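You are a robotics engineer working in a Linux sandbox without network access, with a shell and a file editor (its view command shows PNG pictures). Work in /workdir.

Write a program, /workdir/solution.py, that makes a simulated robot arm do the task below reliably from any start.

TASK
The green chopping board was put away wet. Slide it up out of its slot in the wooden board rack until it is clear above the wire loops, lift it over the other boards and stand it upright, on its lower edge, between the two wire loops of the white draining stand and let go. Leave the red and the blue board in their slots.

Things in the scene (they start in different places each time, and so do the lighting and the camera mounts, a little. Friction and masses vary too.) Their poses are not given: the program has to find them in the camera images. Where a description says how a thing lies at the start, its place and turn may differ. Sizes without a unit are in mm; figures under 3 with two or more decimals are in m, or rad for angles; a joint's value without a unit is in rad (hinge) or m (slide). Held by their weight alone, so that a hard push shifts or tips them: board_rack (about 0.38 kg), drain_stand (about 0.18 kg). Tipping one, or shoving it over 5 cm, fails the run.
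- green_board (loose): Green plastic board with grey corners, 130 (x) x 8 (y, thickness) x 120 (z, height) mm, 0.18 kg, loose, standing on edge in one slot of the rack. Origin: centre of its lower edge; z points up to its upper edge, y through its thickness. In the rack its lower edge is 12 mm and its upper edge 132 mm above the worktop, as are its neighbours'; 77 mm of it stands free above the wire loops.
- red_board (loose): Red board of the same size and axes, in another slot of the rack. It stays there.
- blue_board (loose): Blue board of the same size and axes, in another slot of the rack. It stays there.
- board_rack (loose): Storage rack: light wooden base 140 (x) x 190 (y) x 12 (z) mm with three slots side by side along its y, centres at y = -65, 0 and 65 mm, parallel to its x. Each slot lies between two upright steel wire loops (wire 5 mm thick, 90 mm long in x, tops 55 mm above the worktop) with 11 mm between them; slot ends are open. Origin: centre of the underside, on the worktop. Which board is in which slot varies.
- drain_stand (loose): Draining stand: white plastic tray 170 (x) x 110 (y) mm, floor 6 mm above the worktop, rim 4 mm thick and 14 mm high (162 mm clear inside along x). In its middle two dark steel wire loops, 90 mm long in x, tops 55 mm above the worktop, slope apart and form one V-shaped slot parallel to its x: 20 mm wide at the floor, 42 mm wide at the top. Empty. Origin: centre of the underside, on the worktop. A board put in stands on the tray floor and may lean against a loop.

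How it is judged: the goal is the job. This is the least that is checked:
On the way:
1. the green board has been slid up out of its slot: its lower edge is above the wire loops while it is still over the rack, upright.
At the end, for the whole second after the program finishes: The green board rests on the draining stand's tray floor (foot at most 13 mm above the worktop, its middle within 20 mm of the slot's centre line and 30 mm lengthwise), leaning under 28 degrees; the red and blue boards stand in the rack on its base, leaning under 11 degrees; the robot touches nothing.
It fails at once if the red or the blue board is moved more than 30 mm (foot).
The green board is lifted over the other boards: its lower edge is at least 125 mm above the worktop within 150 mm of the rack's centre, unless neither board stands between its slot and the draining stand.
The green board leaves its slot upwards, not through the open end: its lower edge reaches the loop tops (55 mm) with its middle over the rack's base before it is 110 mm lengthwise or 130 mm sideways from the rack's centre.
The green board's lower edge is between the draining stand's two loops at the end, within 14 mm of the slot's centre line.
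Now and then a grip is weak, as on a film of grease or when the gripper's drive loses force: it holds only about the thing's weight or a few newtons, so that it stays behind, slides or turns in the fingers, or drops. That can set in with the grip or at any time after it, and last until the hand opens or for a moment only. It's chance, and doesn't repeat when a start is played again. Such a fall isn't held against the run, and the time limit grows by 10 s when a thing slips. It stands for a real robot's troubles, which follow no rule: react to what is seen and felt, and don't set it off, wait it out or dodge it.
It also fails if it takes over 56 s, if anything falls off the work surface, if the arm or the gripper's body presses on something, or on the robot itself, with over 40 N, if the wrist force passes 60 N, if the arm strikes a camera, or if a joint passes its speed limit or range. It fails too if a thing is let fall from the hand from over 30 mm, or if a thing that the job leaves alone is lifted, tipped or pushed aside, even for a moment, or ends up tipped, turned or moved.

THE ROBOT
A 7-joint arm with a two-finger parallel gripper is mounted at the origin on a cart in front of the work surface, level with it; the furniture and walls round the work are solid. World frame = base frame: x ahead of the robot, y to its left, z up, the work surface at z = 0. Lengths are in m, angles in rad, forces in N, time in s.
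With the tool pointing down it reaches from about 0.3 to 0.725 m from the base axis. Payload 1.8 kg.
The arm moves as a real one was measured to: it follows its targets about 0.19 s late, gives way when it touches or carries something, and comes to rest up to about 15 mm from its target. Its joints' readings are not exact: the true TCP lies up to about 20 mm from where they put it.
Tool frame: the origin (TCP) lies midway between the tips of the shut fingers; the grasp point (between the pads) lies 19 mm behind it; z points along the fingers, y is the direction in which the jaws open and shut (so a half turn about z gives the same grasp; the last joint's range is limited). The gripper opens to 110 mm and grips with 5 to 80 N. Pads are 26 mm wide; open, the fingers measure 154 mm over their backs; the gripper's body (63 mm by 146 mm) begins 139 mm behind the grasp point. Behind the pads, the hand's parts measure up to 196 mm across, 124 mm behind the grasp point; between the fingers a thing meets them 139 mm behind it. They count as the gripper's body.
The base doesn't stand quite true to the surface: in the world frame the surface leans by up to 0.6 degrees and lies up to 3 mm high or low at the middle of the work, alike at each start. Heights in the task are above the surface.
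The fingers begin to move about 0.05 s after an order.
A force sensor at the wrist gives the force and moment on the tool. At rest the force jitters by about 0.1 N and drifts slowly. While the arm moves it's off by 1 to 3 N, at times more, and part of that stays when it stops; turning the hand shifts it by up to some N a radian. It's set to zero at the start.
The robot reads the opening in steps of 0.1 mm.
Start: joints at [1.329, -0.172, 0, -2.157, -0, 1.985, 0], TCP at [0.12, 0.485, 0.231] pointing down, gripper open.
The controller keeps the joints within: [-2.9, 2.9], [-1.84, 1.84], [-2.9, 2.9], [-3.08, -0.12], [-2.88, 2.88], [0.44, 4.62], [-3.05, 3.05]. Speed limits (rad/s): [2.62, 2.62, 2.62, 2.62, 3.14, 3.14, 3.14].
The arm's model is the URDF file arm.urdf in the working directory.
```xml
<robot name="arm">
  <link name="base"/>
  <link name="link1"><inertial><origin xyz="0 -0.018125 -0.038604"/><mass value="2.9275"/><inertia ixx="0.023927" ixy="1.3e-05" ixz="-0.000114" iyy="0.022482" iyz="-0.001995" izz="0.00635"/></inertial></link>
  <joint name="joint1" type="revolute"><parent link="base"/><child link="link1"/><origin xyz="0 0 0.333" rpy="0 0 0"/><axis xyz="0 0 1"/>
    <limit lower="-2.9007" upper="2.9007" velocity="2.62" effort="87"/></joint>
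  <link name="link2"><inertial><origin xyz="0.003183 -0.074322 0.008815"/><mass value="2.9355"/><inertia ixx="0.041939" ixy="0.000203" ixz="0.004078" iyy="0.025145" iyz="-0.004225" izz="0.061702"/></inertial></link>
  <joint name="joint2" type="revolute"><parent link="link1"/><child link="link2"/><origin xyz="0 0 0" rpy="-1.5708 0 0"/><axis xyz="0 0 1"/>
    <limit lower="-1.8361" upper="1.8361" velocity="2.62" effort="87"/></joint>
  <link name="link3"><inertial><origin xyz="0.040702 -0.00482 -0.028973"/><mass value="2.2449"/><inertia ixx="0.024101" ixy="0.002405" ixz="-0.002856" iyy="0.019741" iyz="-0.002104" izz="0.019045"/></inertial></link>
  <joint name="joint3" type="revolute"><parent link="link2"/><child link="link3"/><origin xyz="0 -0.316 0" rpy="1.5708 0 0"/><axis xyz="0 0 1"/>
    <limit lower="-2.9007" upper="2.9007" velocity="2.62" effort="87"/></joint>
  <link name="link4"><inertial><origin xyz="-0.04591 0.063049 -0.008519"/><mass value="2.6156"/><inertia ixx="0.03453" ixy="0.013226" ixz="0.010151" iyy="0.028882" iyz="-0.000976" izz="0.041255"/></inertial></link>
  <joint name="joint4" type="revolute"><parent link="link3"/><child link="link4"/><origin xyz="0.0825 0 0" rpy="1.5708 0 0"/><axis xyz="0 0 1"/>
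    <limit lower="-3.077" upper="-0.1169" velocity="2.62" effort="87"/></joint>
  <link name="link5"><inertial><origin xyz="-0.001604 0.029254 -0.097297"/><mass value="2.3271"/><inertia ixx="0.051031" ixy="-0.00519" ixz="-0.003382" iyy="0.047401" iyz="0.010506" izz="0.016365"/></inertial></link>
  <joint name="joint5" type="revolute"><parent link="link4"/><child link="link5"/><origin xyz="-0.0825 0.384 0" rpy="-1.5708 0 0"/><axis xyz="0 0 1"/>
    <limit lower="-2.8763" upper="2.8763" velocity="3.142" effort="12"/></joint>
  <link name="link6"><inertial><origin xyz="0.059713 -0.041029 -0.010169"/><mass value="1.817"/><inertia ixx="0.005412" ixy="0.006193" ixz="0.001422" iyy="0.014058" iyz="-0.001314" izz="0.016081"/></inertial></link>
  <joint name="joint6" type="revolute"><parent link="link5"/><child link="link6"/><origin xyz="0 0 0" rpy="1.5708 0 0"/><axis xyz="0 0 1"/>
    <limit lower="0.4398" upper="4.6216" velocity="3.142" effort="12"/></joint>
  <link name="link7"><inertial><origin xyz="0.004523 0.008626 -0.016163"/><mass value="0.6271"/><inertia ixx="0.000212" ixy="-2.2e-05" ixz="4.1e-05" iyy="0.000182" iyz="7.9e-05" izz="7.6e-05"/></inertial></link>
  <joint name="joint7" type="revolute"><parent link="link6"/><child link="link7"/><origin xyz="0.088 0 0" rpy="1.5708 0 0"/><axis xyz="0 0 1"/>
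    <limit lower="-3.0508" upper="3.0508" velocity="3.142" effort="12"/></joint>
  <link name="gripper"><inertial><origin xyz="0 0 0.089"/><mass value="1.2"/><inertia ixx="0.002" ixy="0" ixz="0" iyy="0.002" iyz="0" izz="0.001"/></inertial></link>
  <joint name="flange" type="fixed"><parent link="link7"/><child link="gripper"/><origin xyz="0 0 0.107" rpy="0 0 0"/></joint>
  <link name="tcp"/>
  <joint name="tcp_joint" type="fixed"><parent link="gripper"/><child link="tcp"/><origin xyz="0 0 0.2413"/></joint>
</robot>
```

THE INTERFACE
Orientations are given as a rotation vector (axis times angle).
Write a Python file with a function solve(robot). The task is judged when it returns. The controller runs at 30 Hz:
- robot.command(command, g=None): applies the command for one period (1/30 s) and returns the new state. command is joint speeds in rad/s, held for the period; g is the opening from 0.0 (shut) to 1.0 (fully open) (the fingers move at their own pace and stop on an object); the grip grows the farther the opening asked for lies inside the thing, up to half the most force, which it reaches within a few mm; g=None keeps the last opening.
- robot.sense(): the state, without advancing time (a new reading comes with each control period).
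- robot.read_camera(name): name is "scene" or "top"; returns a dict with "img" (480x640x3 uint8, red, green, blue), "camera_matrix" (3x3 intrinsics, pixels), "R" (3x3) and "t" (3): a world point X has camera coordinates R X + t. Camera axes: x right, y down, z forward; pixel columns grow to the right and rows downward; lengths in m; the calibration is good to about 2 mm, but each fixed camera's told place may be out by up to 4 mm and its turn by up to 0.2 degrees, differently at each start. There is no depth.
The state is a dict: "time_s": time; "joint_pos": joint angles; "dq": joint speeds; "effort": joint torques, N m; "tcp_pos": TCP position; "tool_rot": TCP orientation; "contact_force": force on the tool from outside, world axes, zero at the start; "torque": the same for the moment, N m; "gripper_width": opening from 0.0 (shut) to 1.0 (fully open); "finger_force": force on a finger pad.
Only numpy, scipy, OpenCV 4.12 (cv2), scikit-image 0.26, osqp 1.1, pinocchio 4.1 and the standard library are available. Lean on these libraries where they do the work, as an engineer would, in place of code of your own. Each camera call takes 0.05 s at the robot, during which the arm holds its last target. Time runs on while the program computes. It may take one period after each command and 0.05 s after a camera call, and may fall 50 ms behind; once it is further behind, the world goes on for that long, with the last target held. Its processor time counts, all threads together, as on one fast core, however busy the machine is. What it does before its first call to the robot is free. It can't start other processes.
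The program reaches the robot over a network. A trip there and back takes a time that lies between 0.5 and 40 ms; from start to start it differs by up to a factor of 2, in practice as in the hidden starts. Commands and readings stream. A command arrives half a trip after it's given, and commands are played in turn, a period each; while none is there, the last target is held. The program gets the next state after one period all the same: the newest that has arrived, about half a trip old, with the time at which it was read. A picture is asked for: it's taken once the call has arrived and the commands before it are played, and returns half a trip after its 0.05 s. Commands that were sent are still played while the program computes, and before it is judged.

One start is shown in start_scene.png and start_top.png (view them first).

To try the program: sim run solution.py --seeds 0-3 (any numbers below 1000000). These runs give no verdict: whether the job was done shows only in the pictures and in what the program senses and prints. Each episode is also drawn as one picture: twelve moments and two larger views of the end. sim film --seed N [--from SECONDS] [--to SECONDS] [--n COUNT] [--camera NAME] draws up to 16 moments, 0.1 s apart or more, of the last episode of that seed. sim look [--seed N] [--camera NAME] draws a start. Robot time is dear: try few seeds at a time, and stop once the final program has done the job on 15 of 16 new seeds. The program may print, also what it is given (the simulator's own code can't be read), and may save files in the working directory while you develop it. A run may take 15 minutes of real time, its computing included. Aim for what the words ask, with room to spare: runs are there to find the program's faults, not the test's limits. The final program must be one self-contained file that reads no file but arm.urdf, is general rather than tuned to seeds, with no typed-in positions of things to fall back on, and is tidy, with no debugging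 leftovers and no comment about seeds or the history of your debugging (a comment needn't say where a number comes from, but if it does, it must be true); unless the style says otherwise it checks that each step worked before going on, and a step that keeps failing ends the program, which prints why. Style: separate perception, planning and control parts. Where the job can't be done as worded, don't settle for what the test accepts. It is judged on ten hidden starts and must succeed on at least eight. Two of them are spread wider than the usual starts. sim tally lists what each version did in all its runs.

View /workdir/start_scene.png

View /workdir/start_top.png

```bash
cd /workdir; ls -la; sim --help; sim run --help; sim look --help; nproc; cat arm.urdf | tail -8
```

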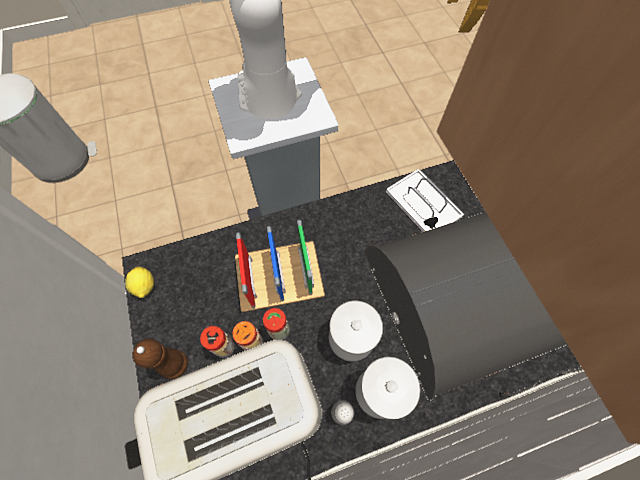

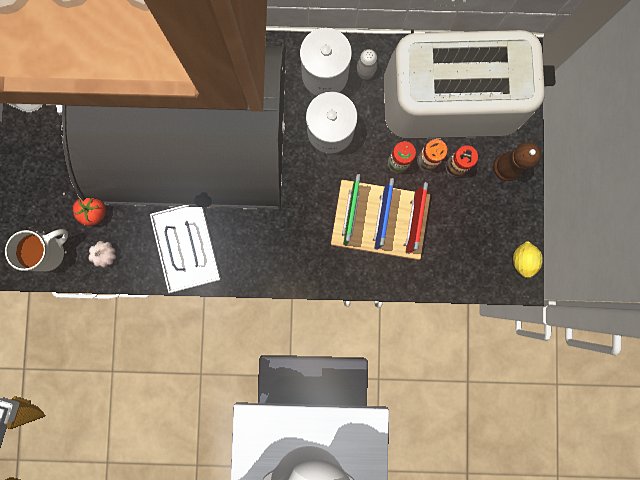

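```text
total 924
drwxr-xr-x  3 agent agent   4096 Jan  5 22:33 .
drwxr-xr-x 23 root  root    4096 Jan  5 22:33 ..
-rw-r--r--  1 agent agent   3548 Jan  1  1970 arm.urdf
drwxr-xr-x  2 agent agent   4096 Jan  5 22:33 pics
-rw-r--r--  1 agent agent 481631 Jan  1  1970 start_scene.png
-rw-r--r--  1 agent agent 443499 Jan  1  1970 start_top.png
usage: sim [-h] {run,look,film,tally} ...

positional arguments:
  {run,look,film,tally}

options:
  -h, --help            show this help message and exit
usage: sim run [-h] [--seeds SEEDS] [--film] program

positional arguments:
  program

options:
  -h, --help     show this help message and exit
  --seeds SEEDS
  --film
usage: sim look [-h] [--seed SEED] [--camera CAMERA]

options:
  -h, --help       show this help message and exit
  --seed SEED
  --camera CAMERA
4
  <link name="link7"><inertial><origin xyz="0.004523 0.008626 -0.016163"/><mass value="0.6271"/><inertia ixx="0.000212" ixy="-2.2e-05" ixz="4.1e-05" iyy="0.000182" iyz="7.9e-05" izz="7.6e-05"/></inertial></link>
  <joint name="joint7" type="revolute"><parent link="link6"/><child link="link7"/><origin xyz="0.088 0 0" rpy="1.5708 0 0"/><axis xyz="0 0 1"/>
    <limit lower="-3.0508" upper="3.0508" velocity="3.142" effort="12"/></joint>
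  <link name="gripper"><inertial><origin xyz="0 0 0.089"/><mass value="1.2"/><inertia ixx="0.002" ixy="0" ixz="0" iyy="0.002" iyz="0" izz="0.001"/></inertial></link>
  <joint name="flange" type="fixed"><parent link="link7"/><child link="gripper"/><origin xyz="0 0 0.107" rpy="0 0 0"/></joint>
  <link name="tcp"/>
  <joint name="tcp_joint" type="fixed"><parent link="gripper"/><child link="tcp"/><origin xyz="0 0 0.2413"/></joint>
</robot>
```

```bash
cd /workdir; for s in 1 2 3 4 5 6; do sim look --seed $s --camera top;  sim look --seed $s --camera scene; done; ls pics; sim tally
```

```text
picture: /workdir/pics/look_1.png
picture: /workdir/pics/look_2.png
picture: /workdir/pics/look_3.png
picture: /workdir/pics/look_4.png
picture: /workdir/pics/look_5.png
picture: /workdir/pics/look_6.png
picture: /workdir/pics/look_7.png
picture: /workdir/pics/look_8.png
picture: /workdir/pics/look_9.png
picture: /workdir/pics/look_10.png
picture: /workdir/pics/look_11.png
picture: /workdir/pics/look_12.png
look_1.png
look_10.png
look_11.png
look_12.png
look_2.png
look_3.png
look_4.png
look_5.png
look_6.png
look_7.png
look_8.png
look_9.png
no runs yet
```

```bash
cd /workdir; python3 -c "
import cv2,numpy as np
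I=[cv2.imread(f'pics/look_{i}.png') for i in range(1,13)]
print(I[0].shape)
for n,J in (('t',I[0::2]),('s',I[1::2])):
  cv2.imwrite(f'/tmp/m{n}.png',np.vstack([np.hstack(J[:3]),np.hstack(J[3:])]))
"
```

View /tmp/mt.png

View /tmp/ms.png

```text
(480, 640, 3)
```

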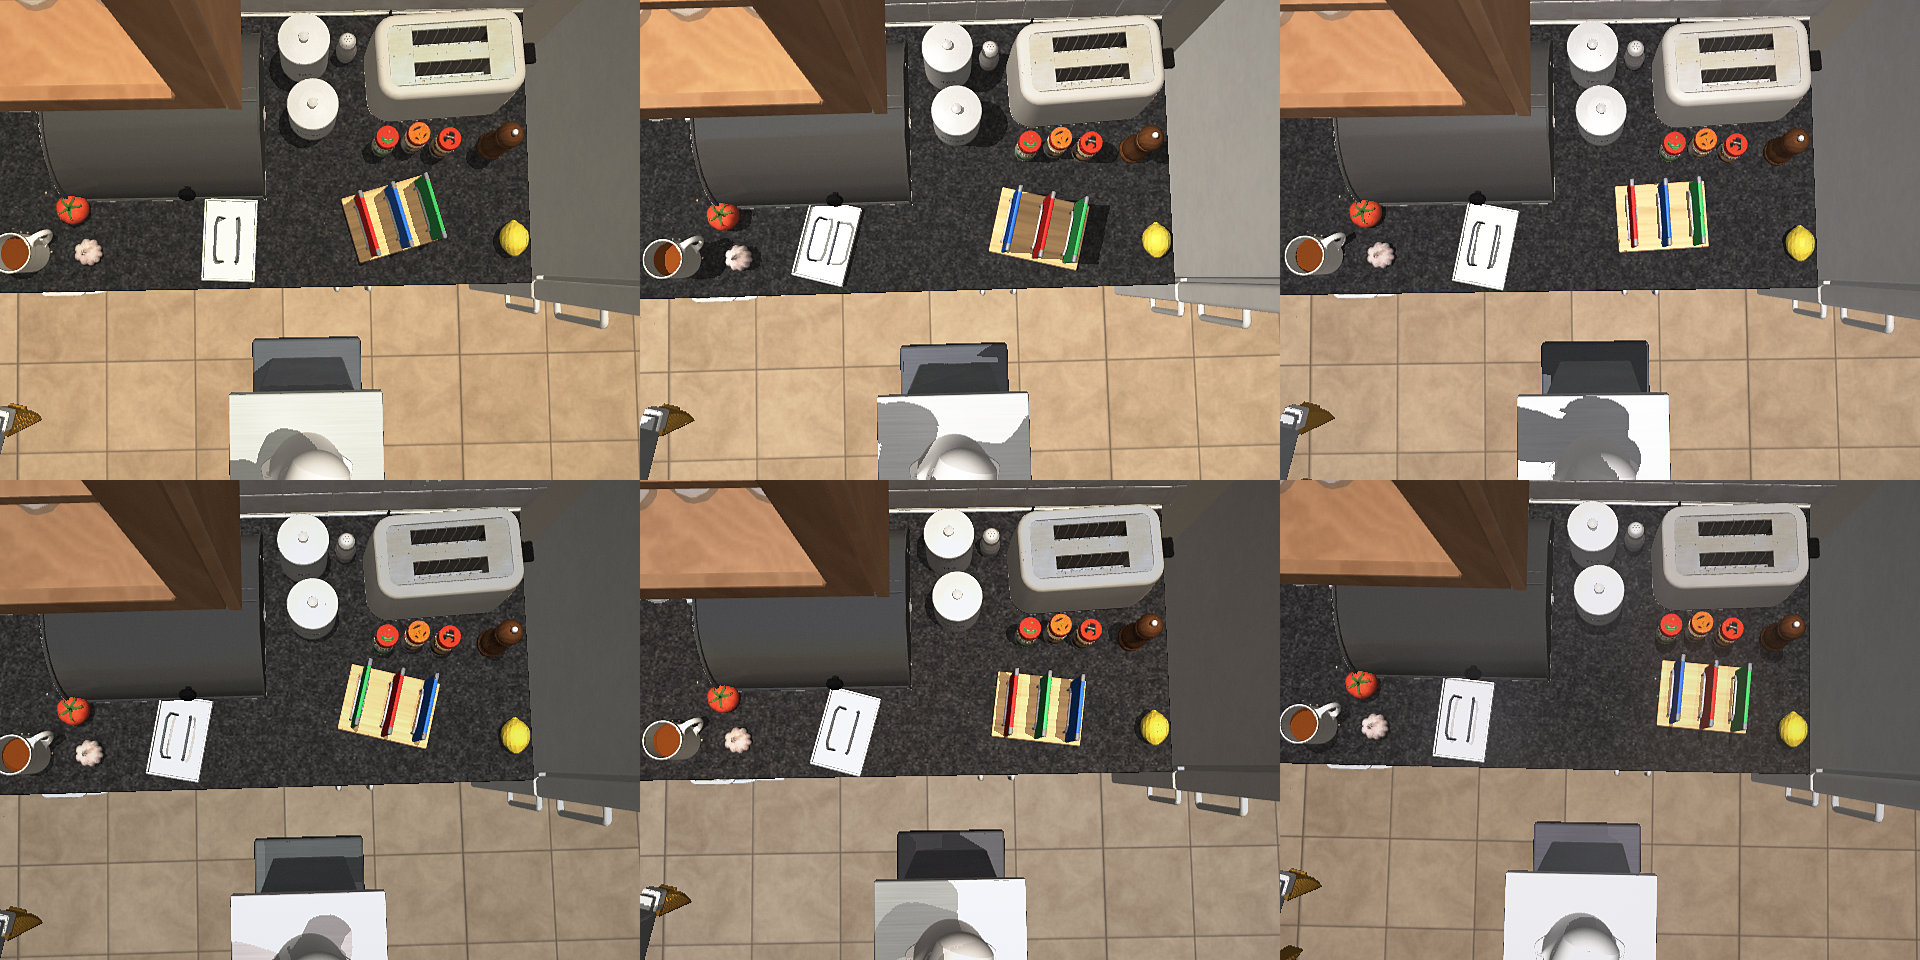

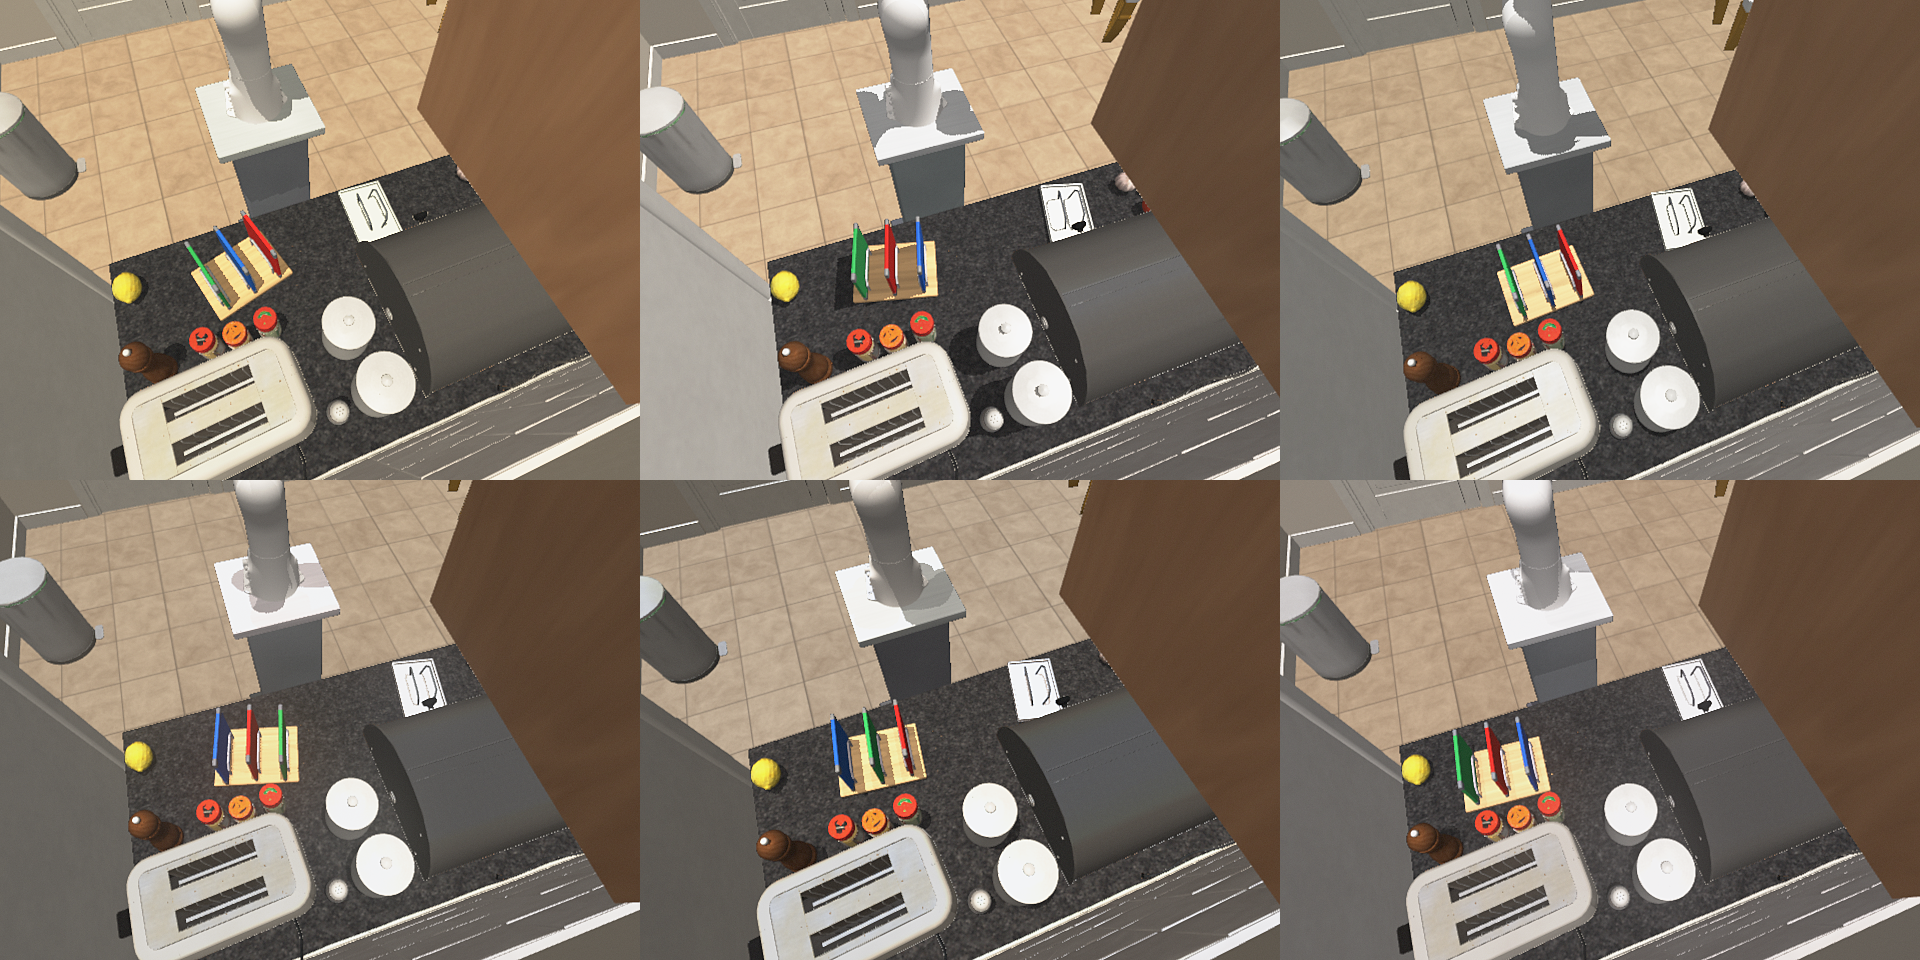

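```bash
cd /workdir; mkdir -p data; cat > cap.py <<'E'
import numpy as np, pickle, hashlib
def solve(robot):
    s=robot.sense()
    d={n:robot.read_camera(n) for n in ('scene','top')}
    k=hashlib.md5(np.asarray(d['top']['t']).tobytes()).hexdigest()[:6]
    pickle.dump((d,s),open(f'data/start_{k}.pkl','wb'))
    np.set_printoptions(precision=4,suppress=True)
    print(k,s)
    for n,c in d.items():
        R=np.array(c['R']);print(n,c['camera_matrix'],R,-R.T@c['t'])
E
sim run cap.py --seeds 0-5; ls data pics
```

```text
seed 0: ran (1.46 s)
  peaks (forces smoothed over 0.04 s; joint_speed as a share of its limit): {'wrist_N': 0.03, 'joint_speed': 0.0}
  printed:
    d5b5a6 {'time_s': 0.0, 'joint_pos': array([ 1.329 , -0.1729,  0.    , -2.1591, -0.    ,  1.9851,  0.    ]), 'dq': array([-0.0028, -0.0007, -0.0024,  0.    ,  0.0011,  0.0042,  0.0004]), 'effort': array([ -0.188 , -26.9777,  -0.395 ,  25.2557,   0.7547,   2.6466,
             0.0071]), 'tcp_pos': array([0.1195, 0.4847, 0.2306]), 'tool_rot': array([ 2.4726,  1.9369, -0.0013]), 'contact_force': array([0., 0., 0.]), 'torque': array([-0.0039, -0.0025, -0.0059]), 'finger_force': 0.0, 'gripper_width': 0.9999095022624434}
    scene [[371.7326   0.     319.7788]
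     [  0.     371.7326 244.1715]
     [  0.       0.       1.    ]] [[ 0.345   0.9386 -0.011 ]
     [ 0.8143 -0.3051 -0.4937]
     [-0.4667  0.1613 -0.8696]] [ 0.8808 -0.1653  0.7893]
    top [[645.5614   0.     313.4758]
     [  0.     645.5614 231.6999]
     [  0.       0.       1.    ]] [[ 0.0041 -1.     -0.0001]
     [-0.9978 -0.0041 -0.0665]
     [ 0.0665  0.0004 -0.9978]] [0.4225 0.0007 1.3553]
seed 1: ran (1.43 s)
  peaks (forces smoothed over 0.04 s; joint_speed as a share of its limit): {'wrist_N': 0.03, 'joint_speed': 0.0}
  printed:
    5d26f2 {'time_s': 0.0, 'joint_pos': array([ 1.329 , -0.1729,  0.    , -2.1591,  0.    ,  1.9851, -0.    ]), 'dq': array([-0.0024,  0.0003,  0.0028,  0.0023,  0.0014,  0.0022,  0.0012]), 'effort': array([ -0.1874, -26.9735,  -0.393 ,  25.2607,   0.7585,   2.6483,
             0.007 ]), 'tcp_pos': array([0.1195, 0.4847, 0.2306]), 'tool_rot': array([ 2.4726,  1.9369, -0.0013]), 'contact_force': array([0., 0., 0.]), 'torque': array([ 0.0058, -0.0132,  0.0039]), 'finger_force': 0.0, 'gripper_width': 0.9999095022624434}
    scene [[371.7326   0.     319.7788]
     [  0.     371.7326 244.1715]
     [  0.       0.       1.    ]] [[ 0.3613  0.9324  0.0012]
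     [ 0.8247 -0.319  -0.4671]
     [-0.4352  0.1698 -0.8842]] [ 0.8962 -0.1475  0.7938]
    top [[645.5614   0.     313.4758]
     [  0.     645.5614 231.6999]
     [  0.       0.       1.    ]] [[-0.0193 -0.9998  0.0052]
     [-0.9989  0.0191 -0.0418]
     [ 0.0417 -0.006  -0.9991]] [ 0.4247 -0.0107  1.3524]
seed 2: ran (1.47 s)
  peaks (forces smoothed over 0.04 s; joint_speed as a share of its limit): {'wrist_N': 0.03, 'joint_speed': 0.0}
  printed:
    d7c660 {'time_s': 0.0, 'joint_pos': array([ 1.329 , -0.1729,  0.    , -2.1591, -0.    ,  1.9851,  0.    ]), 'dq': array([ 0.0016,  0.0014,  0.0015, -0.002 ,  0.0011,  0.0008,  0.0004]), 'effort': array([ -0.1881, -26.9774,  -0.3993,  25.2557,   0.7559,   2.6469,
             0.0025]), 'tcp_pos': array([0.1195, 0.4847, 0.2306]), 'tool_rot': array([ 2.4726,  1.9369, -0.0013]), 'contact_force': array([0., 0., 0.]), 'torque': array([ 0.0015,  0.0076, -0.0041]), 'finger_force': 0.0, 'gripper_width': 0.9999095022624434}
    scene [[371.7326   0.     319.7788]
     [  0.     371.7326 244.1715]
     [  0.       0.       1.    ]] [[ 0.3242  0.946   0.0064]
     [ 0.8356 -0.2832 -0.4708]
     [-0.4435  0.158  -0.8822]] [ 0.8769 -0.1672  0.7999]
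    top [[645.5614   0.     313.4758]
     [  0.     645.5614 231.6999]
     [  0.       0.       1.    ]] [[-0.0291 -0.9996 -0.006 ]
     [-0.9976  0.0294 -0.0627]
     [ 0.0628  0.0042 -0.998 ]] [ 0.4094 -0.0173  1.3791]
seed 3: ran (1.46 s)
  peaks (forces smoothed over 0.04 s; joint_speed as a share of its limit): {'wrist_N': 0.03, 'joint_speed': 0.0}
  printed:
    5b0681 {'time_s': 0.0, 'joint_pos': array([ 1.329 , -0.1729, -0.    , -2.1591,  0.    ,  1.9851,  0.    ]), 'dq': array([ 0.0002,  0.0019, -0.0007, -0.0013, -0.0002, -0.0015,  0.    ]), 'effort': array([ -0.1838, -26.9756,  -0.3971,  25.2518,   0.7557,   2.6494,
             0.0079]), 'tcp_pos': array([0.1195, 0.4847, 0.2306]), 'tool_rot': array([ 2.4727,  1.9369, -0.0013]), 'contact_force': array([0., 0., 0.]), 'torque': array([-0.0039, -0.0054, -0.0082]), 'finger_force': 0.0, 'gripper_width': 0.9999095022624434}
    scene [[371.7326   0.     319.7788]
     [  0.     371.7326 244.1715]
     [  0.       0.       1.    ]] [[ 0.3463  0.9381  0.0092]
     [ 0.8211 -0.2984 -0.4865]
     [-0.4537  0.176  -0.8736]] [ 0.8858 -0.156   0.804 ]
    top [[645.5614   0.     313.4758]
     [  0.     645.5614 231.6999]
     [  0.       0.       1.    ]] [[-0.0126 -0.9999 -0.0061]
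     [-0.9987  0.0129 -0.0495]
     [ 0.0496  0.0055 -0.9988]] [ 0.4249 -0.0179  1.3743]
seed 4: ran (1.44 s)
  peaks (forces smoothed over 0.04 s; joint_speed as a share of its limit): {'wrist_N': 0.03, 'joint_speed': 0.0}
  printed:
    6b4168 {'time_s': 0.0, 'joint_pos': array([ 1.329 , -0.1729,  0.    , -2.1591,  0.    ,  1.9851, -0.    ]), 'dq': array([-0.0009, -0.0008, -0.0014,  0.0006,  0.0008, -0.0004,  0.    ]), 'effort': array([ -0.1866, -26.9808,  -0.3986,  25.2564,   0.7538,   2.6525,
             0.0015]), 'tcp_pos': array([0.1195, 0.4847, 0.2306]), 'tool_rot': array([ 2.4726,  1.9369, -0.0013]), 'contact_force': array([0., 0., 0.]), 'torque': array([ 0.0152, -0.0109,  0.0163]), 'finger_force': 0.0, 'gripper_width': 0.9999095022624434}
    scene [[371.7326   0.     319.7788]
     [  0.     371.7326 244.1715]
     [  0.       0.       1.    ]] [[ 0.3033  0.9529  0.0017]
     [ 0.8465 -0.2686 -0.4598]
     [-0.4377  0.1409 -0.888 ]] [ 0.8926 -0.1446  0.8137]
    top [[645.5614   0.     313.4758]
     [  0.     645.5614 231.6999]
     [  0.       0.       1.    ]] [[-0.0316 -0.9995  0.0048]
     [-0.9972  0.0312 -0.0687]
     [ 0.0685 -0.007  -0.9976]] [ 0.4265 -0.0122  1.3498]
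seed 5: ran (1.46 s)
  peaks (forces smoothed over 0.04 s; joint_speed as a share of its limit): {'wrist_N': 0.03, 'joint_speed': 0.0}
  printed:
    e7915d {'time_s': 0.0, 'joint_pos': array([ 1.329 , -0.1729,  0.    , -2.1591,  0.    ,  1.9851, -0.    ]), 'dq': array([-0.0014, -0.002 ,  0.0007, -0.    ,  0.001 , -0.0033, -0.0015]), 'effort': array([ -0.1848, -26.9818,  -0.3948,  25.2499,   0.7531,   2.6459,
             0.0088]), 'tcp_pos': array([0.1195, 0.4847, 0.2306]), 'tool_rot': array([ 2.4726,  1.9369, -0.0013]), 'contact_force': array([0., 0., 0.]), 'torque': array([-0.0013,  0.0034,  0.0055]), 'finger_force': 0.0, 'gripper_width': 0.9999095022624434}
    scene [[371.7326   0.     319.7788]
     [  0.     371.7326 244.1715]
     [  0.       0.       1.    ]] [[ 0.3592  0.9332 -0.0082]
     [ 0.822  -0.3205 -0.4708]
     [-0.442   0.1624 -0.8822]] [ 0.8868 -0.1389  0.7914]
    top [[645.5614   0.     313.4758]
     [  0.     645.5614 231.6999]
     [  0.       0.       1.    ]] [[-0.0185 -0.9998  0.0006]
     [-0.9971  0.0184 -0.0742]
     [ 0.0741 -0.002  -0.9972]] [ 0.4005 -0.0117  1.3794]
6 run
data:
start_5b0681.pkl
start_5d26f2.pkl
start_6b4168.pkl
start_d5b5a6.pkl
start_d7c660.pkl
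start_e7915d.pkl

pics:
look_1.png
look_10.png
look_11.png
look_12.png
look_2.png
look_3.png
look_4.png
look_5.png
look_6.png
look_7.png
look_8.png
look_9.png
```

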